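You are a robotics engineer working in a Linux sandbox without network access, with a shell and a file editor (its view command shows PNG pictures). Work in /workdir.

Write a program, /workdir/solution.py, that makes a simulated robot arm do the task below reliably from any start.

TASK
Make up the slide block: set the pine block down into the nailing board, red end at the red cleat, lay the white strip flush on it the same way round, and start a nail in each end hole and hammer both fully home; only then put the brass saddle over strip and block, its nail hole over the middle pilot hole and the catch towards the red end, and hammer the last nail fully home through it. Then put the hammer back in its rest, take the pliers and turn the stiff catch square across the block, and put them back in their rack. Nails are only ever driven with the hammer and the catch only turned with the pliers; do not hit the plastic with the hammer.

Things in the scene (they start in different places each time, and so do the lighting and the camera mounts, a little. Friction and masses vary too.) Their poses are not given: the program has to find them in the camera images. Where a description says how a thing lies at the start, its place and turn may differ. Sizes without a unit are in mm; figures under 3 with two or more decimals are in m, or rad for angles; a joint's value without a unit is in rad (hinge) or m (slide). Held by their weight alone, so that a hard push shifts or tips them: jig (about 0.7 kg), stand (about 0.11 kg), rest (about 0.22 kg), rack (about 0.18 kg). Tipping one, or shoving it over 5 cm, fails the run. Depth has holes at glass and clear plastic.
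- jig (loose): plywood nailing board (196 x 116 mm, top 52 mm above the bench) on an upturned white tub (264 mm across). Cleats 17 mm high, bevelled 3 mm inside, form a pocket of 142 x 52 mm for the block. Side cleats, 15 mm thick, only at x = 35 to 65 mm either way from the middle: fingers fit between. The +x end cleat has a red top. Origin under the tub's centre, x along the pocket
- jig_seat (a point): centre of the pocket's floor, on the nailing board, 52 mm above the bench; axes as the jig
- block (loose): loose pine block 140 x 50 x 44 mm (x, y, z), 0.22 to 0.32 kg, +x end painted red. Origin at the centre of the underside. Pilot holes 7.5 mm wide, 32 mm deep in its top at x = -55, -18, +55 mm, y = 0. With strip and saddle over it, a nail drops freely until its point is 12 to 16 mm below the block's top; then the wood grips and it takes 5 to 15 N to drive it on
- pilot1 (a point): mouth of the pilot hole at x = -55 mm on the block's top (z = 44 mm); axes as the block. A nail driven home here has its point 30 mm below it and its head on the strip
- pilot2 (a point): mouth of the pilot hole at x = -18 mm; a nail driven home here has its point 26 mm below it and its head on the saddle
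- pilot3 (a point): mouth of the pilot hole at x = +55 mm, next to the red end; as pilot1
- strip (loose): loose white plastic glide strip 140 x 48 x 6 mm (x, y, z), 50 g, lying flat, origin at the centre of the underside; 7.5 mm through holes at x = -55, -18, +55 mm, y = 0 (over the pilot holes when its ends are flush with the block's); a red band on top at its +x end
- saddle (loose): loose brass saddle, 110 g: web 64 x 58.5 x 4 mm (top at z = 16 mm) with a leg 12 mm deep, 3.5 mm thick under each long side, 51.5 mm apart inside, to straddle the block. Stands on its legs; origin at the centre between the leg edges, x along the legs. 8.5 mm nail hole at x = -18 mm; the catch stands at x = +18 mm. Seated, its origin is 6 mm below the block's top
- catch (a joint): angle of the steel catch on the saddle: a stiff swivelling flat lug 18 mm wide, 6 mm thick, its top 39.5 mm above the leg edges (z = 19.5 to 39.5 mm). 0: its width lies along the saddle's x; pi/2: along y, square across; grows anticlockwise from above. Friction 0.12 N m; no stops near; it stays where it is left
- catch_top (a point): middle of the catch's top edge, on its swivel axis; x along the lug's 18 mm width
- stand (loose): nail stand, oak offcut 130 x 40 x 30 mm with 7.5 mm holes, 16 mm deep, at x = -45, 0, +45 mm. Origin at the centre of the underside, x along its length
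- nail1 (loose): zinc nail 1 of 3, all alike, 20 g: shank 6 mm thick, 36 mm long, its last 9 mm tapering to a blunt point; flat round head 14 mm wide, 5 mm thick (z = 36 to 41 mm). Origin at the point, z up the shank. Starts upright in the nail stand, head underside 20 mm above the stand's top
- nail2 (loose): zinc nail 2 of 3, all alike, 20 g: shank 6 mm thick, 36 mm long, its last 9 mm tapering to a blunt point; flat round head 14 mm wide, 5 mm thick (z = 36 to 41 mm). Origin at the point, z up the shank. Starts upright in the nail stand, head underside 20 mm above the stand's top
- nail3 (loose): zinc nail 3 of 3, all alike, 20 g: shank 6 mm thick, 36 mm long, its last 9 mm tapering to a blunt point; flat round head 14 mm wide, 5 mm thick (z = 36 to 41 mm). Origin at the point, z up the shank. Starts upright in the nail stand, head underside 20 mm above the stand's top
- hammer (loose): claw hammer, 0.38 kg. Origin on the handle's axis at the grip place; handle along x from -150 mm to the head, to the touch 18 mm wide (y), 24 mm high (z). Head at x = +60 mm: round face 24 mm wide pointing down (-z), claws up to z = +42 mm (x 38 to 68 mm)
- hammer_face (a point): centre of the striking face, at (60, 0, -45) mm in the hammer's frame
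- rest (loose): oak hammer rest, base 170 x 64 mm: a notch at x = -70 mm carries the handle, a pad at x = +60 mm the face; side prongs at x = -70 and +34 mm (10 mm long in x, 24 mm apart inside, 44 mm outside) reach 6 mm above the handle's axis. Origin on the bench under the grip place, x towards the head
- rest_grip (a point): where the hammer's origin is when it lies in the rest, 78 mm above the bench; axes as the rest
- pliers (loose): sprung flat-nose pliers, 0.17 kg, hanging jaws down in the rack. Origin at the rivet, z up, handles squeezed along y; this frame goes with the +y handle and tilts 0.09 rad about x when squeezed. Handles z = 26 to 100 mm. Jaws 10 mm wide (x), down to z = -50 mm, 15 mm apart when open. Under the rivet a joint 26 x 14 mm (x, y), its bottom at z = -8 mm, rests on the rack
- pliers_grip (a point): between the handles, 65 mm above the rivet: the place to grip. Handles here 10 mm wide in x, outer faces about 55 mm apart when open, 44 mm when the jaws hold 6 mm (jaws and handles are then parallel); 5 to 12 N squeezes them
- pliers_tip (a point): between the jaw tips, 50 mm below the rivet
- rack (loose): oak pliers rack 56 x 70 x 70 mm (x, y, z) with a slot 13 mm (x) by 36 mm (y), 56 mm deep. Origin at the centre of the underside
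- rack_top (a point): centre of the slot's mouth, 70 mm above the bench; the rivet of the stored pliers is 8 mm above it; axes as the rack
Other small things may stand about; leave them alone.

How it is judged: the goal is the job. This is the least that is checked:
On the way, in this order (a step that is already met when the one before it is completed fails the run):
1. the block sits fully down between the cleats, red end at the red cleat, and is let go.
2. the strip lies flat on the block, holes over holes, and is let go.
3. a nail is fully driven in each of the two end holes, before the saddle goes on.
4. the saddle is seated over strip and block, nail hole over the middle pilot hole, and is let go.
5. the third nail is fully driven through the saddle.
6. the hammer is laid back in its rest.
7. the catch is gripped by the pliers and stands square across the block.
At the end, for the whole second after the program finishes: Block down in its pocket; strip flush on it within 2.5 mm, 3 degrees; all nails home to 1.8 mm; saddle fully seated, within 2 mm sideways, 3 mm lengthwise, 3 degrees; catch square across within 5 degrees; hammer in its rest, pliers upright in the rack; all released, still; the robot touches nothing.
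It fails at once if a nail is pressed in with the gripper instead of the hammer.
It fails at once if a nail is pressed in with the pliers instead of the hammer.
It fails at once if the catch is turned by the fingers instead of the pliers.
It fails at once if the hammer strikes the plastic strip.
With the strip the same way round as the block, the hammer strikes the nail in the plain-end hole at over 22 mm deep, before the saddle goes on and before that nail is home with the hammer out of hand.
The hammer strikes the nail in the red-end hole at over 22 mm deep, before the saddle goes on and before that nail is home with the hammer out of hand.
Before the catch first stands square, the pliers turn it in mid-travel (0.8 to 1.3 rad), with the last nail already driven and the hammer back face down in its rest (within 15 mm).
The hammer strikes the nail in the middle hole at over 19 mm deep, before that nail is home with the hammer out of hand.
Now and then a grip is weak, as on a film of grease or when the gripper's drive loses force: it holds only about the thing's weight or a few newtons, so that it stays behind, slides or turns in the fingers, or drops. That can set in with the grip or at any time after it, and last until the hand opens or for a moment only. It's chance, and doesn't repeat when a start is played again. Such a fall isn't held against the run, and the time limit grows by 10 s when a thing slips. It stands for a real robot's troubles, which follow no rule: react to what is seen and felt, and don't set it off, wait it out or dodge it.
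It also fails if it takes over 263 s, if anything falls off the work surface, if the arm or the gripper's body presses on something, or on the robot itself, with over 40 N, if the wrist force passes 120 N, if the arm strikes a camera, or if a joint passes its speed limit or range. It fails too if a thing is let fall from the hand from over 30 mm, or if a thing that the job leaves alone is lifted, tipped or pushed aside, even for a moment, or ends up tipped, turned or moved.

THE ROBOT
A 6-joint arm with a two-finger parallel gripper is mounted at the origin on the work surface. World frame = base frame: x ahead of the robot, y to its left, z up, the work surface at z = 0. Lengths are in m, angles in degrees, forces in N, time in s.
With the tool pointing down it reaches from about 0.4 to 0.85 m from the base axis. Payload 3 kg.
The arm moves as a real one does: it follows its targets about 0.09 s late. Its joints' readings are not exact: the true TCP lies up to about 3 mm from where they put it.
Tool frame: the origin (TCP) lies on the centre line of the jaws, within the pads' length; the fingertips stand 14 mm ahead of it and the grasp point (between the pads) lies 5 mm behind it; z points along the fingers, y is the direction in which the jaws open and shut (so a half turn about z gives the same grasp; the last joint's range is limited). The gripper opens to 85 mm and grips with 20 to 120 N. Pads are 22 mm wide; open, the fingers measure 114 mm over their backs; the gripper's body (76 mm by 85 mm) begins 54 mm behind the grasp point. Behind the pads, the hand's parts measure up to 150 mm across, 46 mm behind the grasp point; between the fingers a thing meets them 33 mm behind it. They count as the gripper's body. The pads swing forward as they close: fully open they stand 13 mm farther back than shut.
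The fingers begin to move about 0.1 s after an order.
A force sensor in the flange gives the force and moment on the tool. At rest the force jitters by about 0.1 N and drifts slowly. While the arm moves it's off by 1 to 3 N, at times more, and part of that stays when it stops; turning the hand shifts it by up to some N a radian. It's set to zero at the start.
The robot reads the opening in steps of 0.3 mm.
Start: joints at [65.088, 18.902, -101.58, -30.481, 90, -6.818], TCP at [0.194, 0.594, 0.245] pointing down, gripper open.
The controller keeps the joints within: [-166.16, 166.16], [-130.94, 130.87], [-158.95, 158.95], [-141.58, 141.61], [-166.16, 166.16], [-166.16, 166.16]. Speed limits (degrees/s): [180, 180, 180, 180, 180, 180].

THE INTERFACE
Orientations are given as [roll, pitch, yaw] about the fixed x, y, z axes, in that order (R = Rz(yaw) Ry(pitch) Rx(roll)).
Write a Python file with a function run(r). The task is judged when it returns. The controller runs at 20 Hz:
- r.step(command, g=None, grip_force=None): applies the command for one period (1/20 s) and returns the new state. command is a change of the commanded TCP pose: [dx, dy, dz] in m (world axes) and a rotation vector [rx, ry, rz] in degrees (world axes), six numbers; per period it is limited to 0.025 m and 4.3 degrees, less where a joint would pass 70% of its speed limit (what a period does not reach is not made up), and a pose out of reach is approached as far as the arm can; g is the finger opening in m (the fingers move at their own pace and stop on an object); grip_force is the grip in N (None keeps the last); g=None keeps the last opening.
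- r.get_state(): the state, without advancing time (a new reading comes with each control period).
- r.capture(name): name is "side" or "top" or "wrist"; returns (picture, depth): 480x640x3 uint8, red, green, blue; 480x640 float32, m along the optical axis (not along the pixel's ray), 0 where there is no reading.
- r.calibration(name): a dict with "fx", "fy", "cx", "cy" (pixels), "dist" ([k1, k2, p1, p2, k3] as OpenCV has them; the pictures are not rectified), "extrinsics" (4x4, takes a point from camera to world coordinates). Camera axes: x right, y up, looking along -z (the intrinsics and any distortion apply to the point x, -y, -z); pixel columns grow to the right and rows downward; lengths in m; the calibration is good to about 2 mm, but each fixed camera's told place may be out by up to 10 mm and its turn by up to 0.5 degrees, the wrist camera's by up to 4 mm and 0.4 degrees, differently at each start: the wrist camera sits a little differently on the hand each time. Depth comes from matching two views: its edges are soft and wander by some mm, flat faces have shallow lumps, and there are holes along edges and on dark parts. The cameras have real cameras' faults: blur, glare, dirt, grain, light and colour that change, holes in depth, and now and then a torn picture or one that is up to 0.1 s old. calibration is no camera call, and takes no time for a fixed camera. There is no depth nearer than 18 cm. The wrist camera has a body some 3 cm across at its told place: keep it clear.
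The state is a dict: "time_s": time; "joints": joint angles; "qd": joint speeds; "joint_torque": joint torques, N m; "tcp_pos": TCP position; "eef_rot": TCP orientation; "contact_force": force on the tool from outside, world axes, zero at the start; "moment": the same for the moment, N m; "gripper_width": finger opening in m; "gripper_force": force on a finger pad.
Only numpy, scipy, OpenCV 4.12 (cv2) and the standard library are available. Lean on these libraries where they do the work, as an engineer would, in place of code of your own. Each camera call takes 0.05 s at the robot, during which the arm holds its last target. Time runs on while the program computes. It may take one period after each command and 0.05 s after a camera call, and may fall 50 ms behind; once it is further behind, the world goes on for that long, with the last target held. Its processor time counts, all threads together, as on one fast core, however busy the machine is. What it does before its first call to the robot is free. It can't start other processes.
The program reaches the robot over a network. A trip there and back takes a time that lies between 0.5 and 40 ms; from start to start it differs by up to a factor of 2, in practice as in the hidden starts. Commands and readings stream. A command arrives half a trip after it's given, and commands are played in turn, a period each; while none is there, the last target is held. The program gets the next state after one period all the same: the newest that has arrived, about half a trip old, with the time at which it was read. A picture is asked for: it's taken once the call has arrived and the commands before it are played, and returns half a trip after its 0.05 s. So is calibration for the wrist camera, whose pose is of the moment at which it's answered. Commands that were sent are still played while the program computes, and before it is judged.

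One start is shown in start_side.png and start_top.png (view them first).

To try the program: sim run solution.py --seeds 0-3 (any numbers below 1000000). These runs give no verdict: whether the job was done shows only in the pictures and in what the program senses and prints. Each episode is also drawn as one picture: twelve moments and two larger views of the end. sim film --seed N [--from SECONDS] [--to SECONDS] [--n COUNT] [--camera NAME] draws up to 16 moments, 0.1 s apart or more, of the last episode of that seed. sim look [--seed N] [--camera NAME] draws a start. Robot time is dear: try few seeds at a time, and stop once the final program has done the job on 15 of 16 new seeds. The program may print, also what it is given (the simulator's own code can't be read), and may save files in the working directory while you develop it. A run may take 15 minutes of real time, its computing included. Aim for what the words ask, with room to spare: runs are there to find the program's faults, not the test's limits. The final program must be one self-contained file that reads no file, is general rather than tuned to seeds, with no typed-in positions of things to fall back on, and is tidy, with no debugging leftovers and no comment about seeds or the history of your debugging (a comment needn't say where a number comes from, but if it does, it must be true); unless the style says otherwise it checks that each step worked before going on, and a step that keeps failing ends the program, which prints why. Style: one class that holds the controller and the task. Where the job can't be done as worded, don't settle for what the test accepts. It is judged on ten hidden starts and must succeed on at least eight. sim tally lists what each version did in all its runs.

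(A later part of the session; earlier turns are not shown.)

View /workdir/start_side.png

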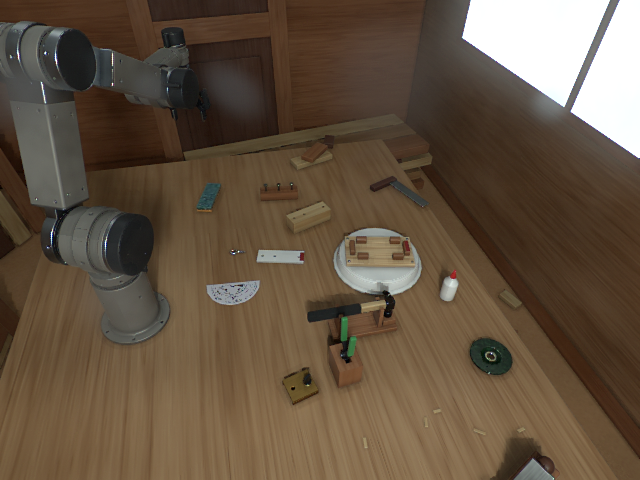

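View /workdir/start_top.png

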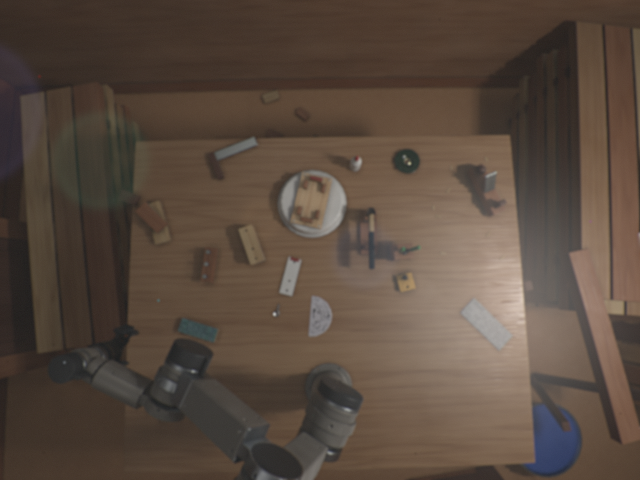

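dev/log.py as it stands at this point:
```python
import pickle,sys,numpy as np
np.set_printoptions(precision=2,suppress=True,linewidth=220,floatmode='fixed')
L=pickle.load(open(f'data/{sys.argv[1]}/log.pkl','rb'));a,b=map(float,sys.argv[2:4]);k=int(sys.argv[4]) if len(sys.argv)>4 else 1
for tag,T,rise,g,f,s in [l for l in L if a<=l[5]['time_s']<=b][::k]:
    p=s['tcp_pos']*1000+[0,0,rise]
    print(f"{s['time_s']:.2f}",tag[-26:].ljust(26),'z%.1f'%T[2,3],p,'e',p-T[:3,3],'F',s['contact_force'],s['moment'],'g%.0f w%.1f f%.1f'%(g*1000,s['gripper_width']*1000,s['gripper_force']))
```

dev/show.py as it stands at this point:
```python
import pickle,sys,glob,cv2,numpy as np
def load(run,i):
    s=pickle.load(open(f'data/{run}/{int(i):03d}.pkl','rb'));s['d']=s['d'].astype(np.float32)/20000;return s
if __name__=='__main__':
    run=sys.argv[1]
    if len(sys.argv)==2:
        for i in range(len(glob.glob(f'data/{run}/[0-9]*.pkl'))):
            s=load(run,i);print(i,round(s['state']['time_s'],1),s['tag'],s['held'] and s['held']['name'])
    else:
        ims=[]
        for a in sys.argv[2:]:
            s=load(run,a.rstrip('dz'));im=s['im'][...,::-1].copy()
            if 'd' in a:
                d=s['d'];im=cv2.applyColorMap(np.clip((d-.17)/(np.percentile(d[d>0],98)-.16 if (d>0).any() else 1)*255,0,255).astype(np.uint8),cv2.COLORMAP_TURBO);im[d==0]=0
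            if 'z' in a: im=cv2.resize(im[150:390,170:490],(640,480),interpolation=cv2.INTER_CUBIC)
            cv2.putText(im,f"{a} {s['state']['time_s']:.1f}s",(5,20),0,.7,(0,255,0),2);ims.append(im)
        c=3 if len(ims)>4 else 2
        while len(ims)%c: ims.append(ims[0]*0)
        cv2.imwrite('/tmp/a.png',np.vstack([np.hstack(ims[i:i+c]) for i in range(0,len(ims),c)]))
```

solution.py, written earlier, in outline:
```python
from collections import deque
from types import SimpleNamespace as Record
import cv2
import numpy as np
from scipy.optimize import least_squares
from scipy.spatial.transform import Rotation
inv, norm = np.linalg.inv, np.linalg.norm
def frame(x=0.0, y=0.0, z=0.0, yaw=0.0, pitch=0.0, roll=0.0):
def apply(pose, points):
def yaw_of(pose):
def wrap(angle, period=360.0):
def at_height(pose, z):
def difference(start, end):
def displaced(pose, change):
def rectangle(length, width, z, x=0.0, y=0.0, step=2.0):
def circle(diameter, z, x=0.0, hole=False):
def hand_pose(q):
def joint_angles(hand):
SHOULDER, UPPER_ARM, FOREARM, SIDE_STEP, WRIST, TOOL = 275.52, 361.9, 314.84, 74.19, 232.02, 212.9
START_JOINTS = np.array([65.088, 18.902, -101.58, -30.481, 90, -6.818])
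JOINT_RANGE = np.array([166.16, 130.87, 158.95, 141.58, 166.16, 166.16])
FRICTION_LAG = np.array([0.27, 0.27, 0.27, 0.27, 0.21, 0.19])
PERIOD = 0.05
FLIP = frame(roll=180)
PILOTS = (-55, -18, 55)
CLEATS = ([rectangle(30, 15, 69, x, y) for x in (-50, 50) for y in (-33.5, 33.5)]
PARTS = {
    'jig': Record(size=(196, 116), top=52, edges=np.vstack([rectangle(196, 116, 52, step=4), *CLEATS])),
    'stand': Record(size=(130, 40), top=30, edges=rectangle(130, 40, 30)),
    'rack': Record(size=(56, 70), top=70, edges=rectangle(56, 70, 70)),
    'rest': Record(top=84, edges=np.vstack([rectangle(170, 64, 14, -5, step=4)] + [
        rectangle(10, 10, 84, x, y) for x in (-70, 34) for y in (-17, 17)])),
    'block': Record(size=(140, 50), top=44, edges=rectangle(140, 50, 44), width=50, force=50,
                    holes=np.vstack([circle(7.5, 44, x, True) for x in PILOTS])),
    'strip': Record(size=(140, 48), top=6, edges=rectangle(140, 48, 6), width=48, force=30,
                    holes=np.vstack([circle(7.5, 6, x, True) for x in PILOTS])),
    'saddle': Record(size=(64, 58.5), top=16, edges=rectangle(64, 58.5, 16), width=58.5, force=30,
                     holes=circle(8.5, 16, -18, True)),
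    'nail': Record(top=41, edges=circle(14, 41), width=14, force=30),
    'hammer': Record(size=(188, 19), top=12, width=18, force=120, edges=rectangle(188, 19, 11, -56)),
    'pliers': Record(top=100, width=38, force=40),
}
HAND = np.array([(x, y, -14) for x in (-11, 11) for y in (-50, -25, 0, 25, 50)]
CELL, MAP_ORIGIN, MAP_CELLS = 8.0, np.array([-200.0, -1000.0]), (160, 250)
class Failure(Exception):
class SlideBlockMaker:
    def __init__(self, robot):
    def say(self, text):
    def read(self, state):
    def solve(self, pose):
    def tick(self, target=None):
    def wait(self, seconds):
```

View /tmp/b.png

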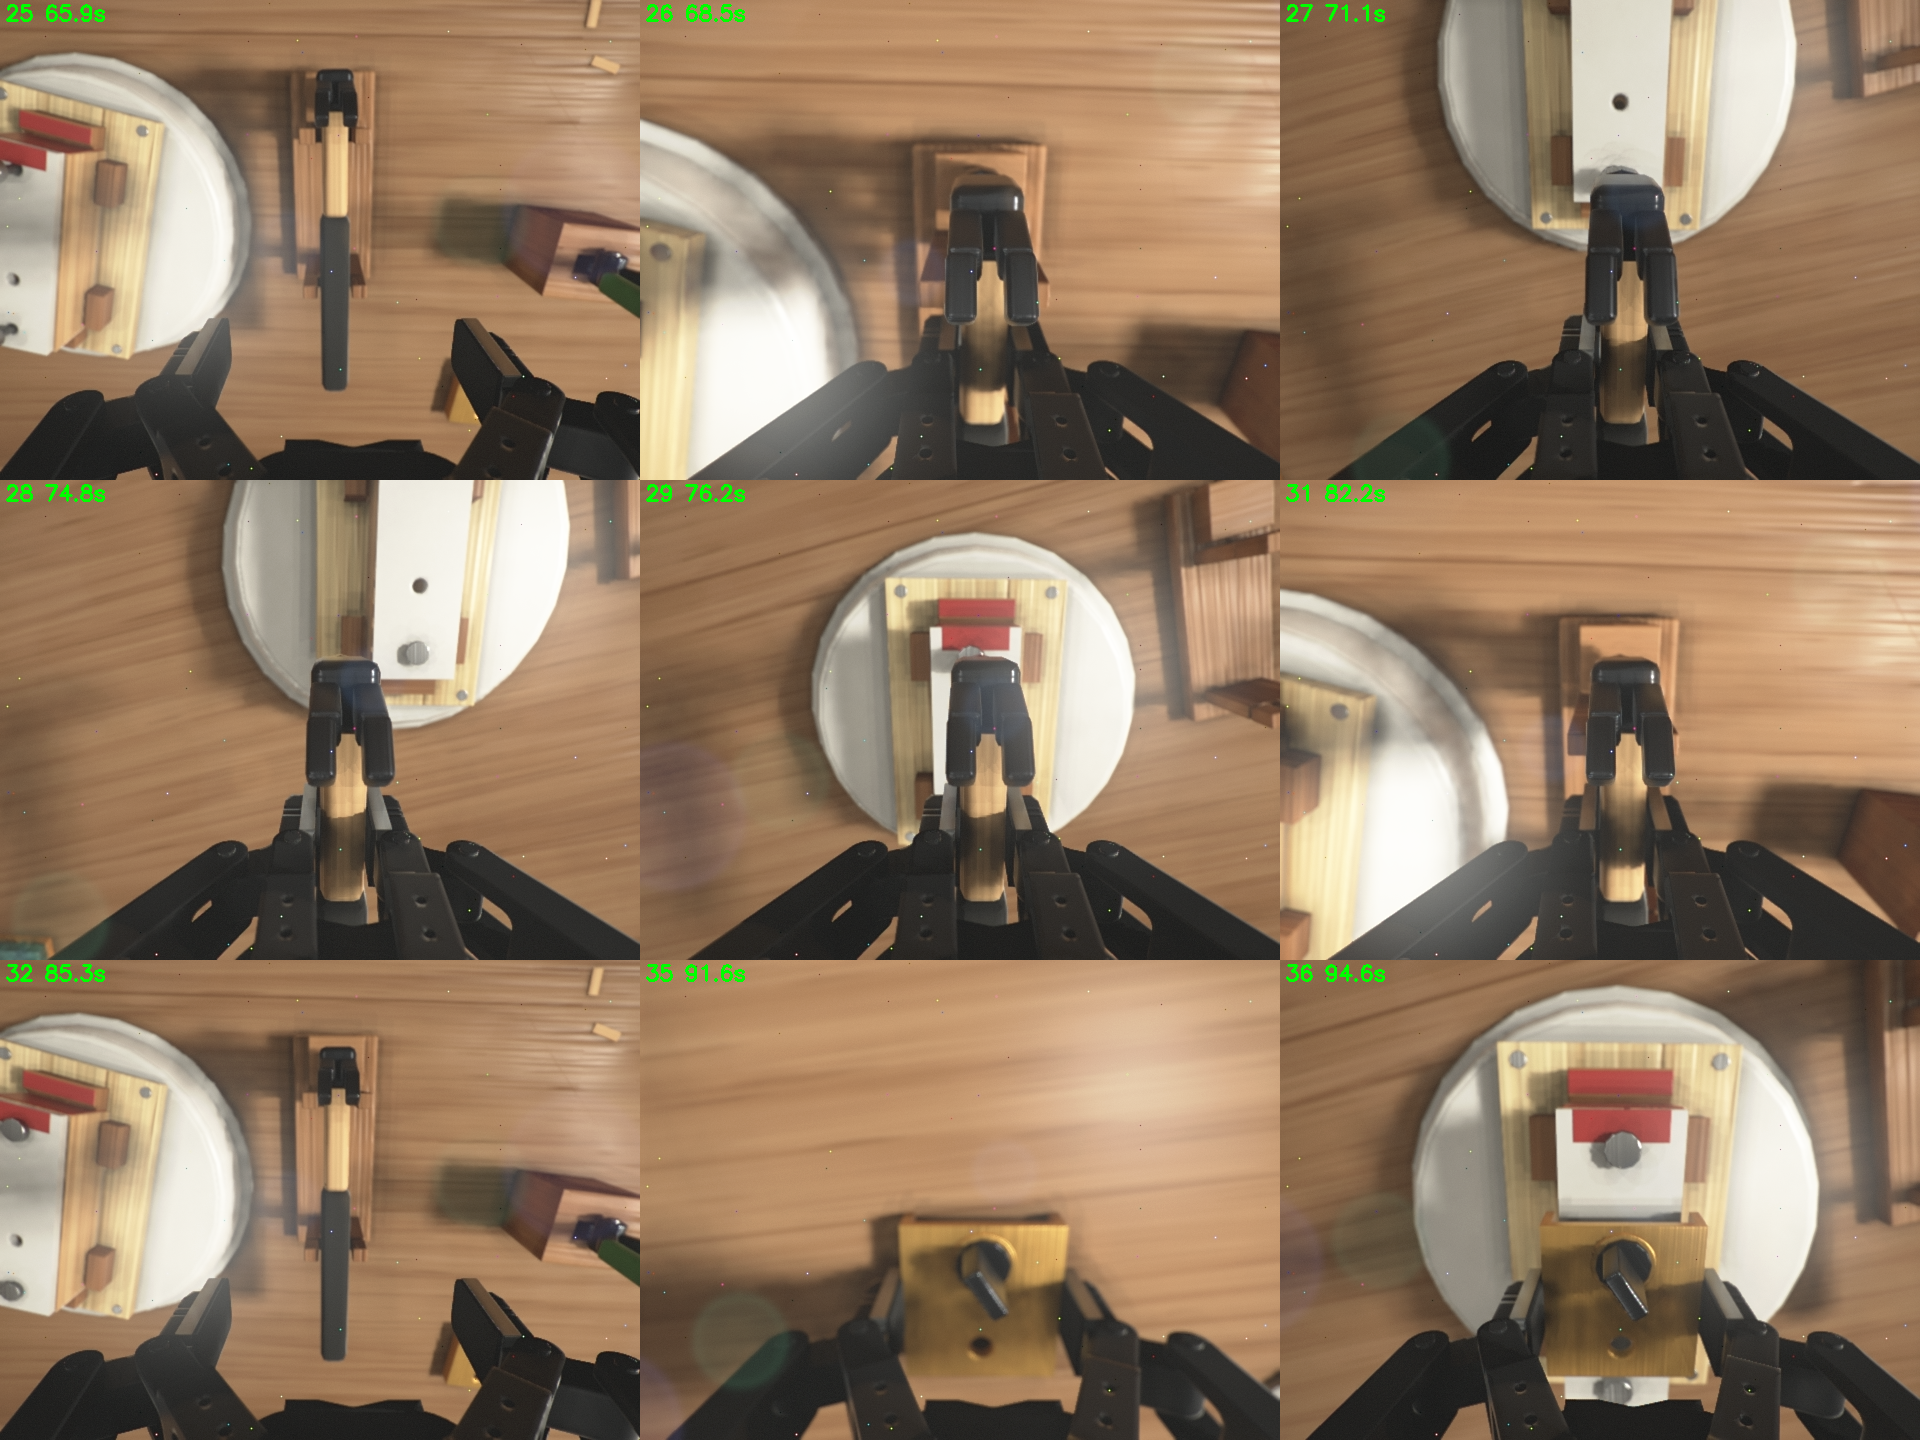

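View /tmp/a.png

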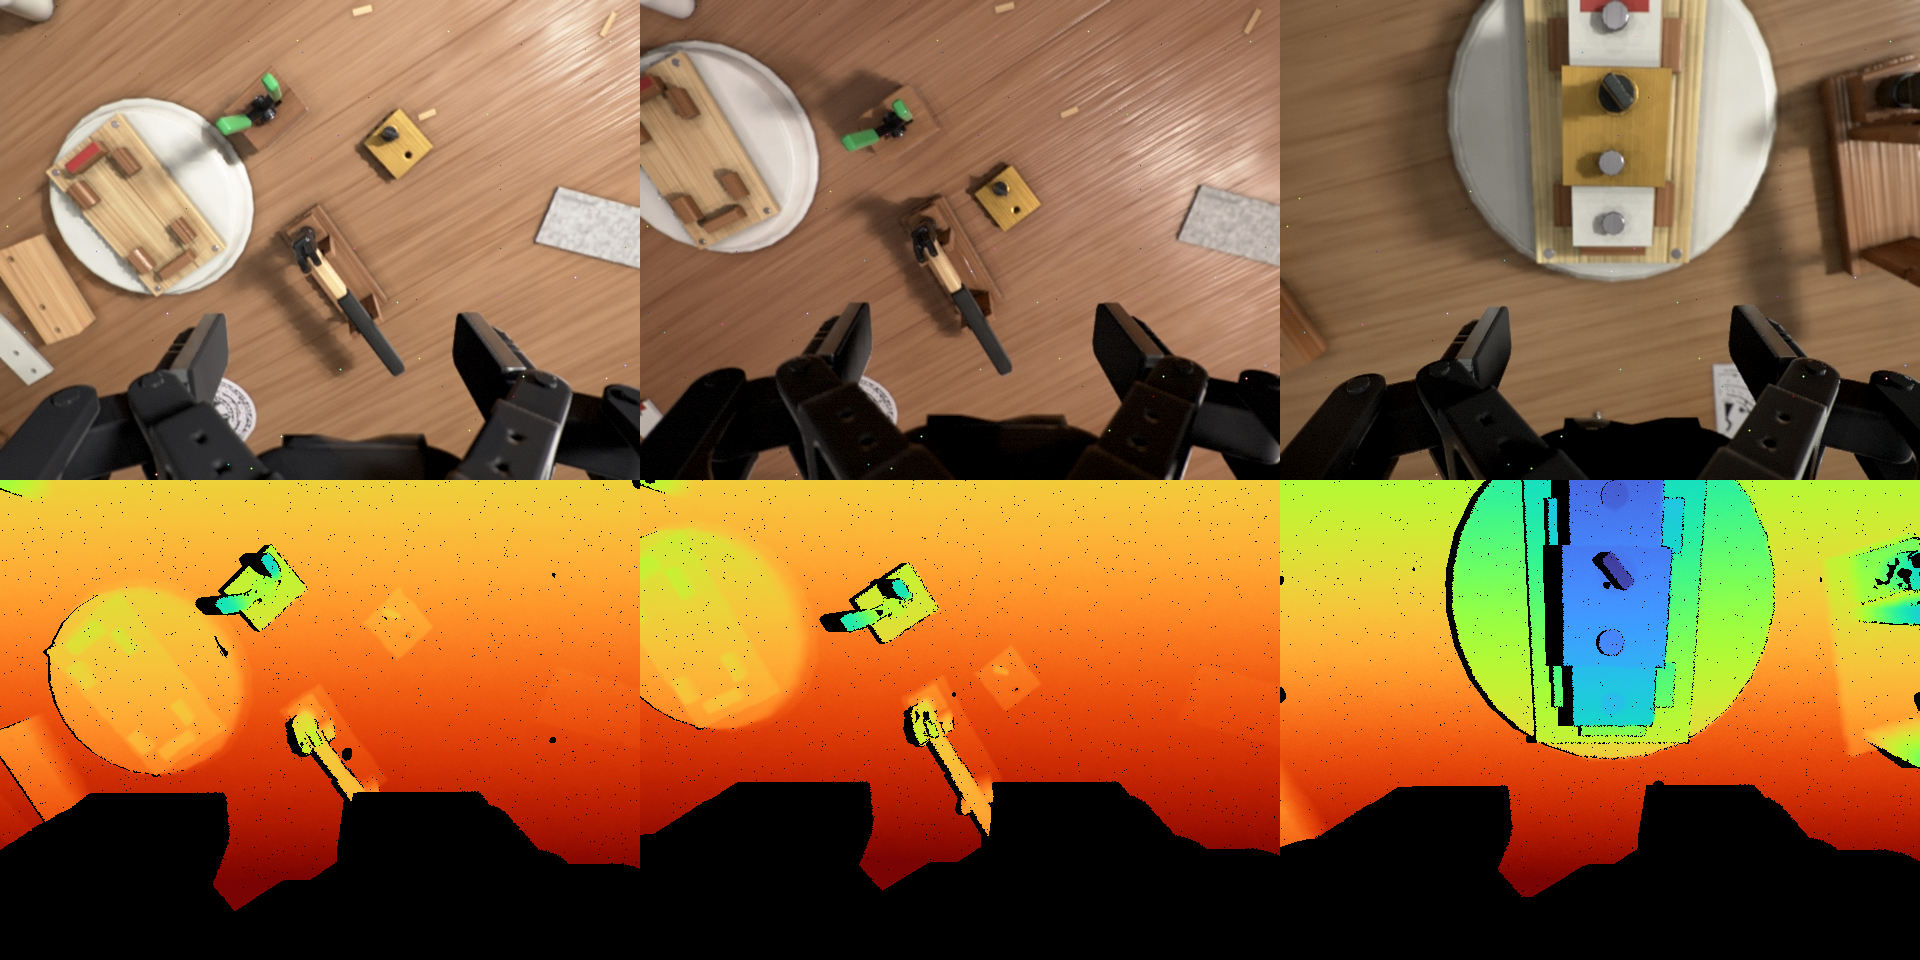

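```bash
cd /workdir; python3 dev/log.py s2 71.1 71.9 | cut -c1-175; python3 dev/log.py s4 36.2 37 | cut -c1-175; cat > dev/off.py <<'E'
import sys,importlib;sys.path.insert(0,'dev');sys.path.insert(0,'.')
from show import *
import solution as S
from solution import *
np.set_printoptions(precision=2,suppress=True,linewidth=200)
class Fake:
    def __init__(s,shot): s.s=shot
    def get_state(s): return s.s['state']
    def calibration(s,n): return s.s['cal'][n]
    def capture(s,n): return s.s['im'],s.s['d']
_m={}
def at(run,i):
    s=load(run,i)
    if run not in _m: _m[run]=SlideBlockMaker(Fake(s))
    m=_m[run];m.robot.s=s;m.mount=s['mount'];m.rise=s['rise'];m.read(s['state']);m.poses=s['poses'];m.held=None if s['held'] is None else Record(**s['held'])
    return m,m.look()
def ortho(m,v,pose,z,box=(-80,80,-35,35),sc=8):
    x,y=np.meshgrid(np.arange(box[0],box[1],1/sc),np.arange(box[3],box[2],-1/sc))
    im=m.sample(v,v.colour,apply(pose,np.dstack([x,y,x*0+z])));return np.ascontiguousarray(np.clip(im,0,255).astype(np.uint8)[...,::-1])
def draw(im,E,box=(-80,80,-35,35),sc=8):
    for p in E: cv2.circle(im,(int(round((p[0]-box[0])*sc)),int(round((box[3]-p[1])*sc))),1,(0,255,0),-1)
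    return im
E
python3 - <<'E'
import sys;sys.path.insert(0,'dev')
from off import *
o=[]
for run in ('s1','s2','s4'):
    ids={}
    for i in range(20):
        s=load(run,i);ids.setdefault(s['tag'].split('/')[0],[]).append(i)
    blk=load(run,ids['place_strip'][0])['poses']['block']
    for name,i,z in (('block',ids['place_block'][-1],0),('strip',ids['place_strip'][-1],44)):
        m,v=at(run,i);P=PARTS[name];p=blk@frame(z=z)
        for lab,E in (('outline',P.edges),('holes',P.holes),('front',P.edges[P.edges[:,0]>69]),('rear',P.edges[P.edges[:,0]<-69]),('h55',P.holes[48:]),('h-18',P.holes[24:48]),('h-55',P.holes[:24])):
            f,sh=m.fit(v,p,E,(2,1.5),True,False);print(run,name,lab,difference(np.eye(4),inv(p)@f)[[0,1,5]],round(sh,2))
        if run=='s4':o.append(draw(ortho(m,v,p,P.top),np.vstack([P.edges,P.holes])))
cv2.imwrite('/tmp/a.png',np.vstack(o))
E
```

View /tmp/a.png

```text
71.20 drive                      z182.4 [393.52   3.08 182.24] e [-0.10  0.24 -0.18] F [-2.32 -1.76 -2.73] [-0.00  0.03 -0.03] g0 w16.2 f116.3
71.25 drive                      z182.4 [393.55   3.09 182.26] e [-0.07  0.25 -0.16] F [-2.21 -1.74 -2.87] [ 0.01  0.01 -0.03] g0 w16.5 f90.1
71.30 drive                      z182.4 [393.42   3.11 182.15] e [-0.21  0.27 -0.26] F [-1.39 -2.19 -1.31] [-0.12 -0.37 -0.04] g0 w16.0 f122.2
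71.35 drive/move                 z178.3 [393.41   3.13 182.13] e [-0.22  0.28  3.82] F [-1.68 -2.06 -1.74] [-0.03 -0.05 -0.03] g0 w16.0 f122.2
71.40 drive/move                 z169.2 [393.31   3.14 181.96] e [-0.32  0.29 12.71] F [-3.54 -1.90 -1.17] [-0.02  0.08 -0.04] g0 w16.0 f122.2
71.45 drive/move                 z160.2 [393.44   3.11 179.14] e [-0.18  0.26 18.94] F [-3.83 -0.99 -1.67] [-0.01  0.10 -0.04] g0 w16.0 f122.2
71.50 drive/move                 z156.1 [394.06   3.01 173.25] e [ 0.44  0.17 17.17] F [-3.08 -0.70 -2.30] [ 0.01  0.04 -0.04] g0 w16.0 f122.2
71.55 drive                      z156.1 [394.27   2.93 165.91] e [0.64 0.09 9.82] F [-2.34 -2.30  5.31] [-0.32 -0.55 -0.07] g0 w16.0 f123.6
71.60 drive                      z156.1 [394.86   2.58 161.29] e [ 1.23 -0.27  5.20] F [-2.98 -3.93  5.22] [-0.98 -0.34 -0.27] g0 w16.0 f123.6
71.65 drive                      z156.1 [394.73   2.29 159.09] e [ 1.11 -0.55  3.01] F [-3.68 -5.88  9.27] [-1.34 -0.41 -0.29] g0 w16.0 f124.1
71.70 drive                      z156.1 [394.71   2.20 158.57] e [ 1.08 -0.64  2.48] F [-4.13 -6.27 10.35] [-1.43 -0.28 -0.33] g0 w16.0 f124.1
71.75 drive                      z156.1 [394.69   2.20 158.54] e [ 1.07 -0.65  2.46] F [-3.98 -6.14  9.95] [-1.41 -0.29 -0.32] g0 w16.0 f124.0
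71.80 drive/move                 z159.0 [394.68   2.18 158.53] e [ 1.06 -0.67 -0.47] F [-4.21 -6.07  9.97] [-1.41 -0.32 -0.32] g0 w16.0 f124.0
71.85 drive/move                 z165.9 [394.66   2.20 158.59] e [ 1.03 -0.65 -7.35] F [-3.07 -5.88  6.08] [-1.38 -0.40 -0.29] g0 w16.0 f124.0
71.90 drive/move                 z174.2 [393.86   2.41 160.13] e [  0.23  -0.43 -14.10] F [-3.07 -0.20 -4.73] [ 0.06  0.15 -0.04] g0 w16.0 f122.2
36.20 place_strip/put/lower      z109.0 [575.28  99.63 109.91] e [ 0.10 -0.11  0.90] F [ 1.77  6.47 -0.36] [ 0.19 -0.05 -0.07] g0 w46.7 f31.0
36.25 place_strip/put/lower      z108.8 [575.24  99.61 109.58] e [ 0.05 -0.13  0.77] F [ 1.96  6.26 -0.54] [ 0.20 -0.05 -0.08] g0 w46.7 f31.0
36.30 place_strip/put/lower      z108.6 [575.25  99.62 109.34] e [ 0.07 -0.13  0.72] F [ 1.86  6.37 -0.10] [ 0.19 -0.05 -0.07] g0 w46.7 f31.0
36.35 place_strip/put/lower      z108.4 [575.23  99.63 109.07] e [ 0.05 -0.12  0.66] F [1.79 6.36 0.04] [ 0.20 -0.04 -0.06] g0 w46.7 f31.0
36.40 place_strip/put/lower      z108.2 [575.22  99.60 108.79] e [ 0.03 -0.14  0.58] F [ 1.87  6.15 -0.21] [ 0.19 -0.03 -0.05] g0 w46.7 f31.0
36.45 place_strip/put/lower      z108.0 [575.22  99.63 108.60] e [ 0.03 -0.12  0.59] F [ 1.70  6.34 -0.44] [ 0.18 -0.04 -0.06] g0 w46.7 f31.0
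36.50 place_strip/put/lower      z107.8 [575.29  99.61 108.48] e [ 0.11 -0.13  0.67] F [0.08 6.00 3.66] [ 0.16  0.30 -0.06] g0 w46.7 f31.4
36.55 place_strip/put/lower      z107.6 [575.40  99.60 108.45] e [ 0.22 -0.14  0.84] F [-1.51  6.26  6.37] [ 0.16  0.58 -0.06] g0 w46.7 f31.7
36.60 place_strip/put/lower      z108.5 [575.53  99.66 108.45] e [ 0.35 -0.09 -0.00] F [-2.84  6.17  9.31] [ 0.13  0.80 -0.06] g0 w46.7 f31.9
36.65 lace_strip/release/fingers z108.5 [575.58  99.67 108.44] e [ 0.39 -0.07 -0.01] F [-1.79  6.12  8.63] [ 0.14  0.64 -0.07] g59 w46.7 f31.8
36.70 lace_strip/release/fingers z108.5 [575.59  99.63 108.56] e [ 0.41 -0.11  0.10] F [ 1.50  6.15 -0.78] [ 0.17 -0.04 -0.05] g59 w46.7 f31.0
36.75 lace_strip/release/fingers z108.5 [575.62  99.64 108.65] e [ 0.44 -0.11  0.19] F [1.70 6.07 0.17] [ 0.19 -0.07 -0.07] g59 w47.3 f17.3
36.80 lace_strip/release/fingers z108.5 [575.21  99.63 108.20] e [ 0.03 -0.11 -0.26] F [1.46 6.04 0.41] [ 0.20 -0.04 -0.07] g59 w53.9 f0.0
36.85 lace_strip/release/fingers z108.5 [575.04  99.60 108.01] e [-0.14 -0.14 -0.44] F [ 1.54  6.09 -0.15] [ 0.18 -0.04 -0.07] g59 w58.4 f0.0
36.90 lace_strip/release/fingers z108.5 [575.01  99.64 107.97] e [-0.18 -0.11 -0.48] F [1.68 6.10 0.22] [ 0.18 -0.05 -0.04] g59 w58.7 f0.0
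36.95 lace_strip/release/fingers z108.5 [574.99  99.59 107.96] e [-0.20 -0.16 -0.49] F [1.46 6.11 0.29] [ 0.18 -0.03 -0.05] g59 w58.7 f0.0
37.00 ce_strip/release/lift/move z110.1 [574.94  99.59 107.90] e [-0.24 -0.15 -2.21] F [1.60 5.83 0.03] [ 0.19 -0.05 -0.07] g59 w58.7 f0.0
s1 block outline [-0.18  0.03  0.  ] 0.96
s1 block holes [ 0.03 -0.19 -0.11] 0.99
s1 block front [-0.52 -0.   -0.04] 0.96
s1 block rear [ 0.33 -0.   -0.8 ] 1.0
s1 block h55 [ 0.   -0.2  -0.19] 0.92
s1 block h-18 [-0.09 -0.06  0.02] 1.0
s1 block h-55 [ 0.1  -0.07  0.07] 1.0
s1 strip outline [ 0.22 -0.15  0.05] 0.99
s1 strip holes [ 0.37 -0.26 -0.02] 0.92
s1 strip front [ 0.23  0.   -0.09] 1.0
s1 strip rear [0.32 0.   1.63] 0.83
s1 strip h55 [-0.04 -0.17 -0.17] 0.92
s1 strip h-18 [ 0.31 -0.23  0.07] 1.0
s1 strip h-55 [ 0.56 -0.14  0.13] 1.0
s2 block outline [-0.11  0.04 -0.02] 0.84
s2 block holes [ 0.03 -0.62  0.11] 0.99
s2 block front [-0.06 -0.   -0.18] 0.96
s2 block rear [-0.23  0.    2.36] 0.72
s2 block h55 [-0.07 -0.28 -0.27] 1.0
s2 block h-18 [ 0.04 -0.52  0.16] 1.0
s2 block h-55 [ 0.13 -0.39  0.38] 1.0
s2 strip outline [ 0.88 -0.27  0.  ] 0.99
s2 strip holes [ 0.83 -0.85  0.1 ] 0.92
s2 strip front [0.62 0.   0.05] 1.0
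s2 strip rear [1.13 0.   0.11] 1.0
s2 strip h55 [ 0.42 -0.34 -0.33] 0.88
s2 strip h-18 [ 0.9  -0.82  0.26] 1.0
s2 strip h-55 [ 1.01 -0.54  0.52] 1.0
s4 block outline [ 0.    0.08 -0.03] 0.91
s4 block holes [-0.04 -0.58 -0.01] 0.94
s4 block front [-0.17 -0.   -0.17] 0.96
s4 block rear [-0.18 -0.   -1.88] 0.52
s4 block h55 [-0.03 -0.32 -0.31] 1.0
s4 block h-18 [-0.07 -0.51  0.16] 1.0
s4 block h-55 [ 0.02 -0.33  0.32] 0.92
s4 strip outline [ 1.28  0.02 -0.07] 0.89
s4 strip holes [ 0.96 -0.54  0.04] 0.92
s4 strip front [0.43 0.   0.19] 0.92
s4 strip rear [1.31 0.   0.01] 1.0
s4 strip h55 [ 0.63 -0.23 -0.22] 1.0
s4 strip h-18 [ 1.04 -0.49  0.15] 1.0
s4 strip h-55 [ 1.11 -0.34  0.33] 1.0
```

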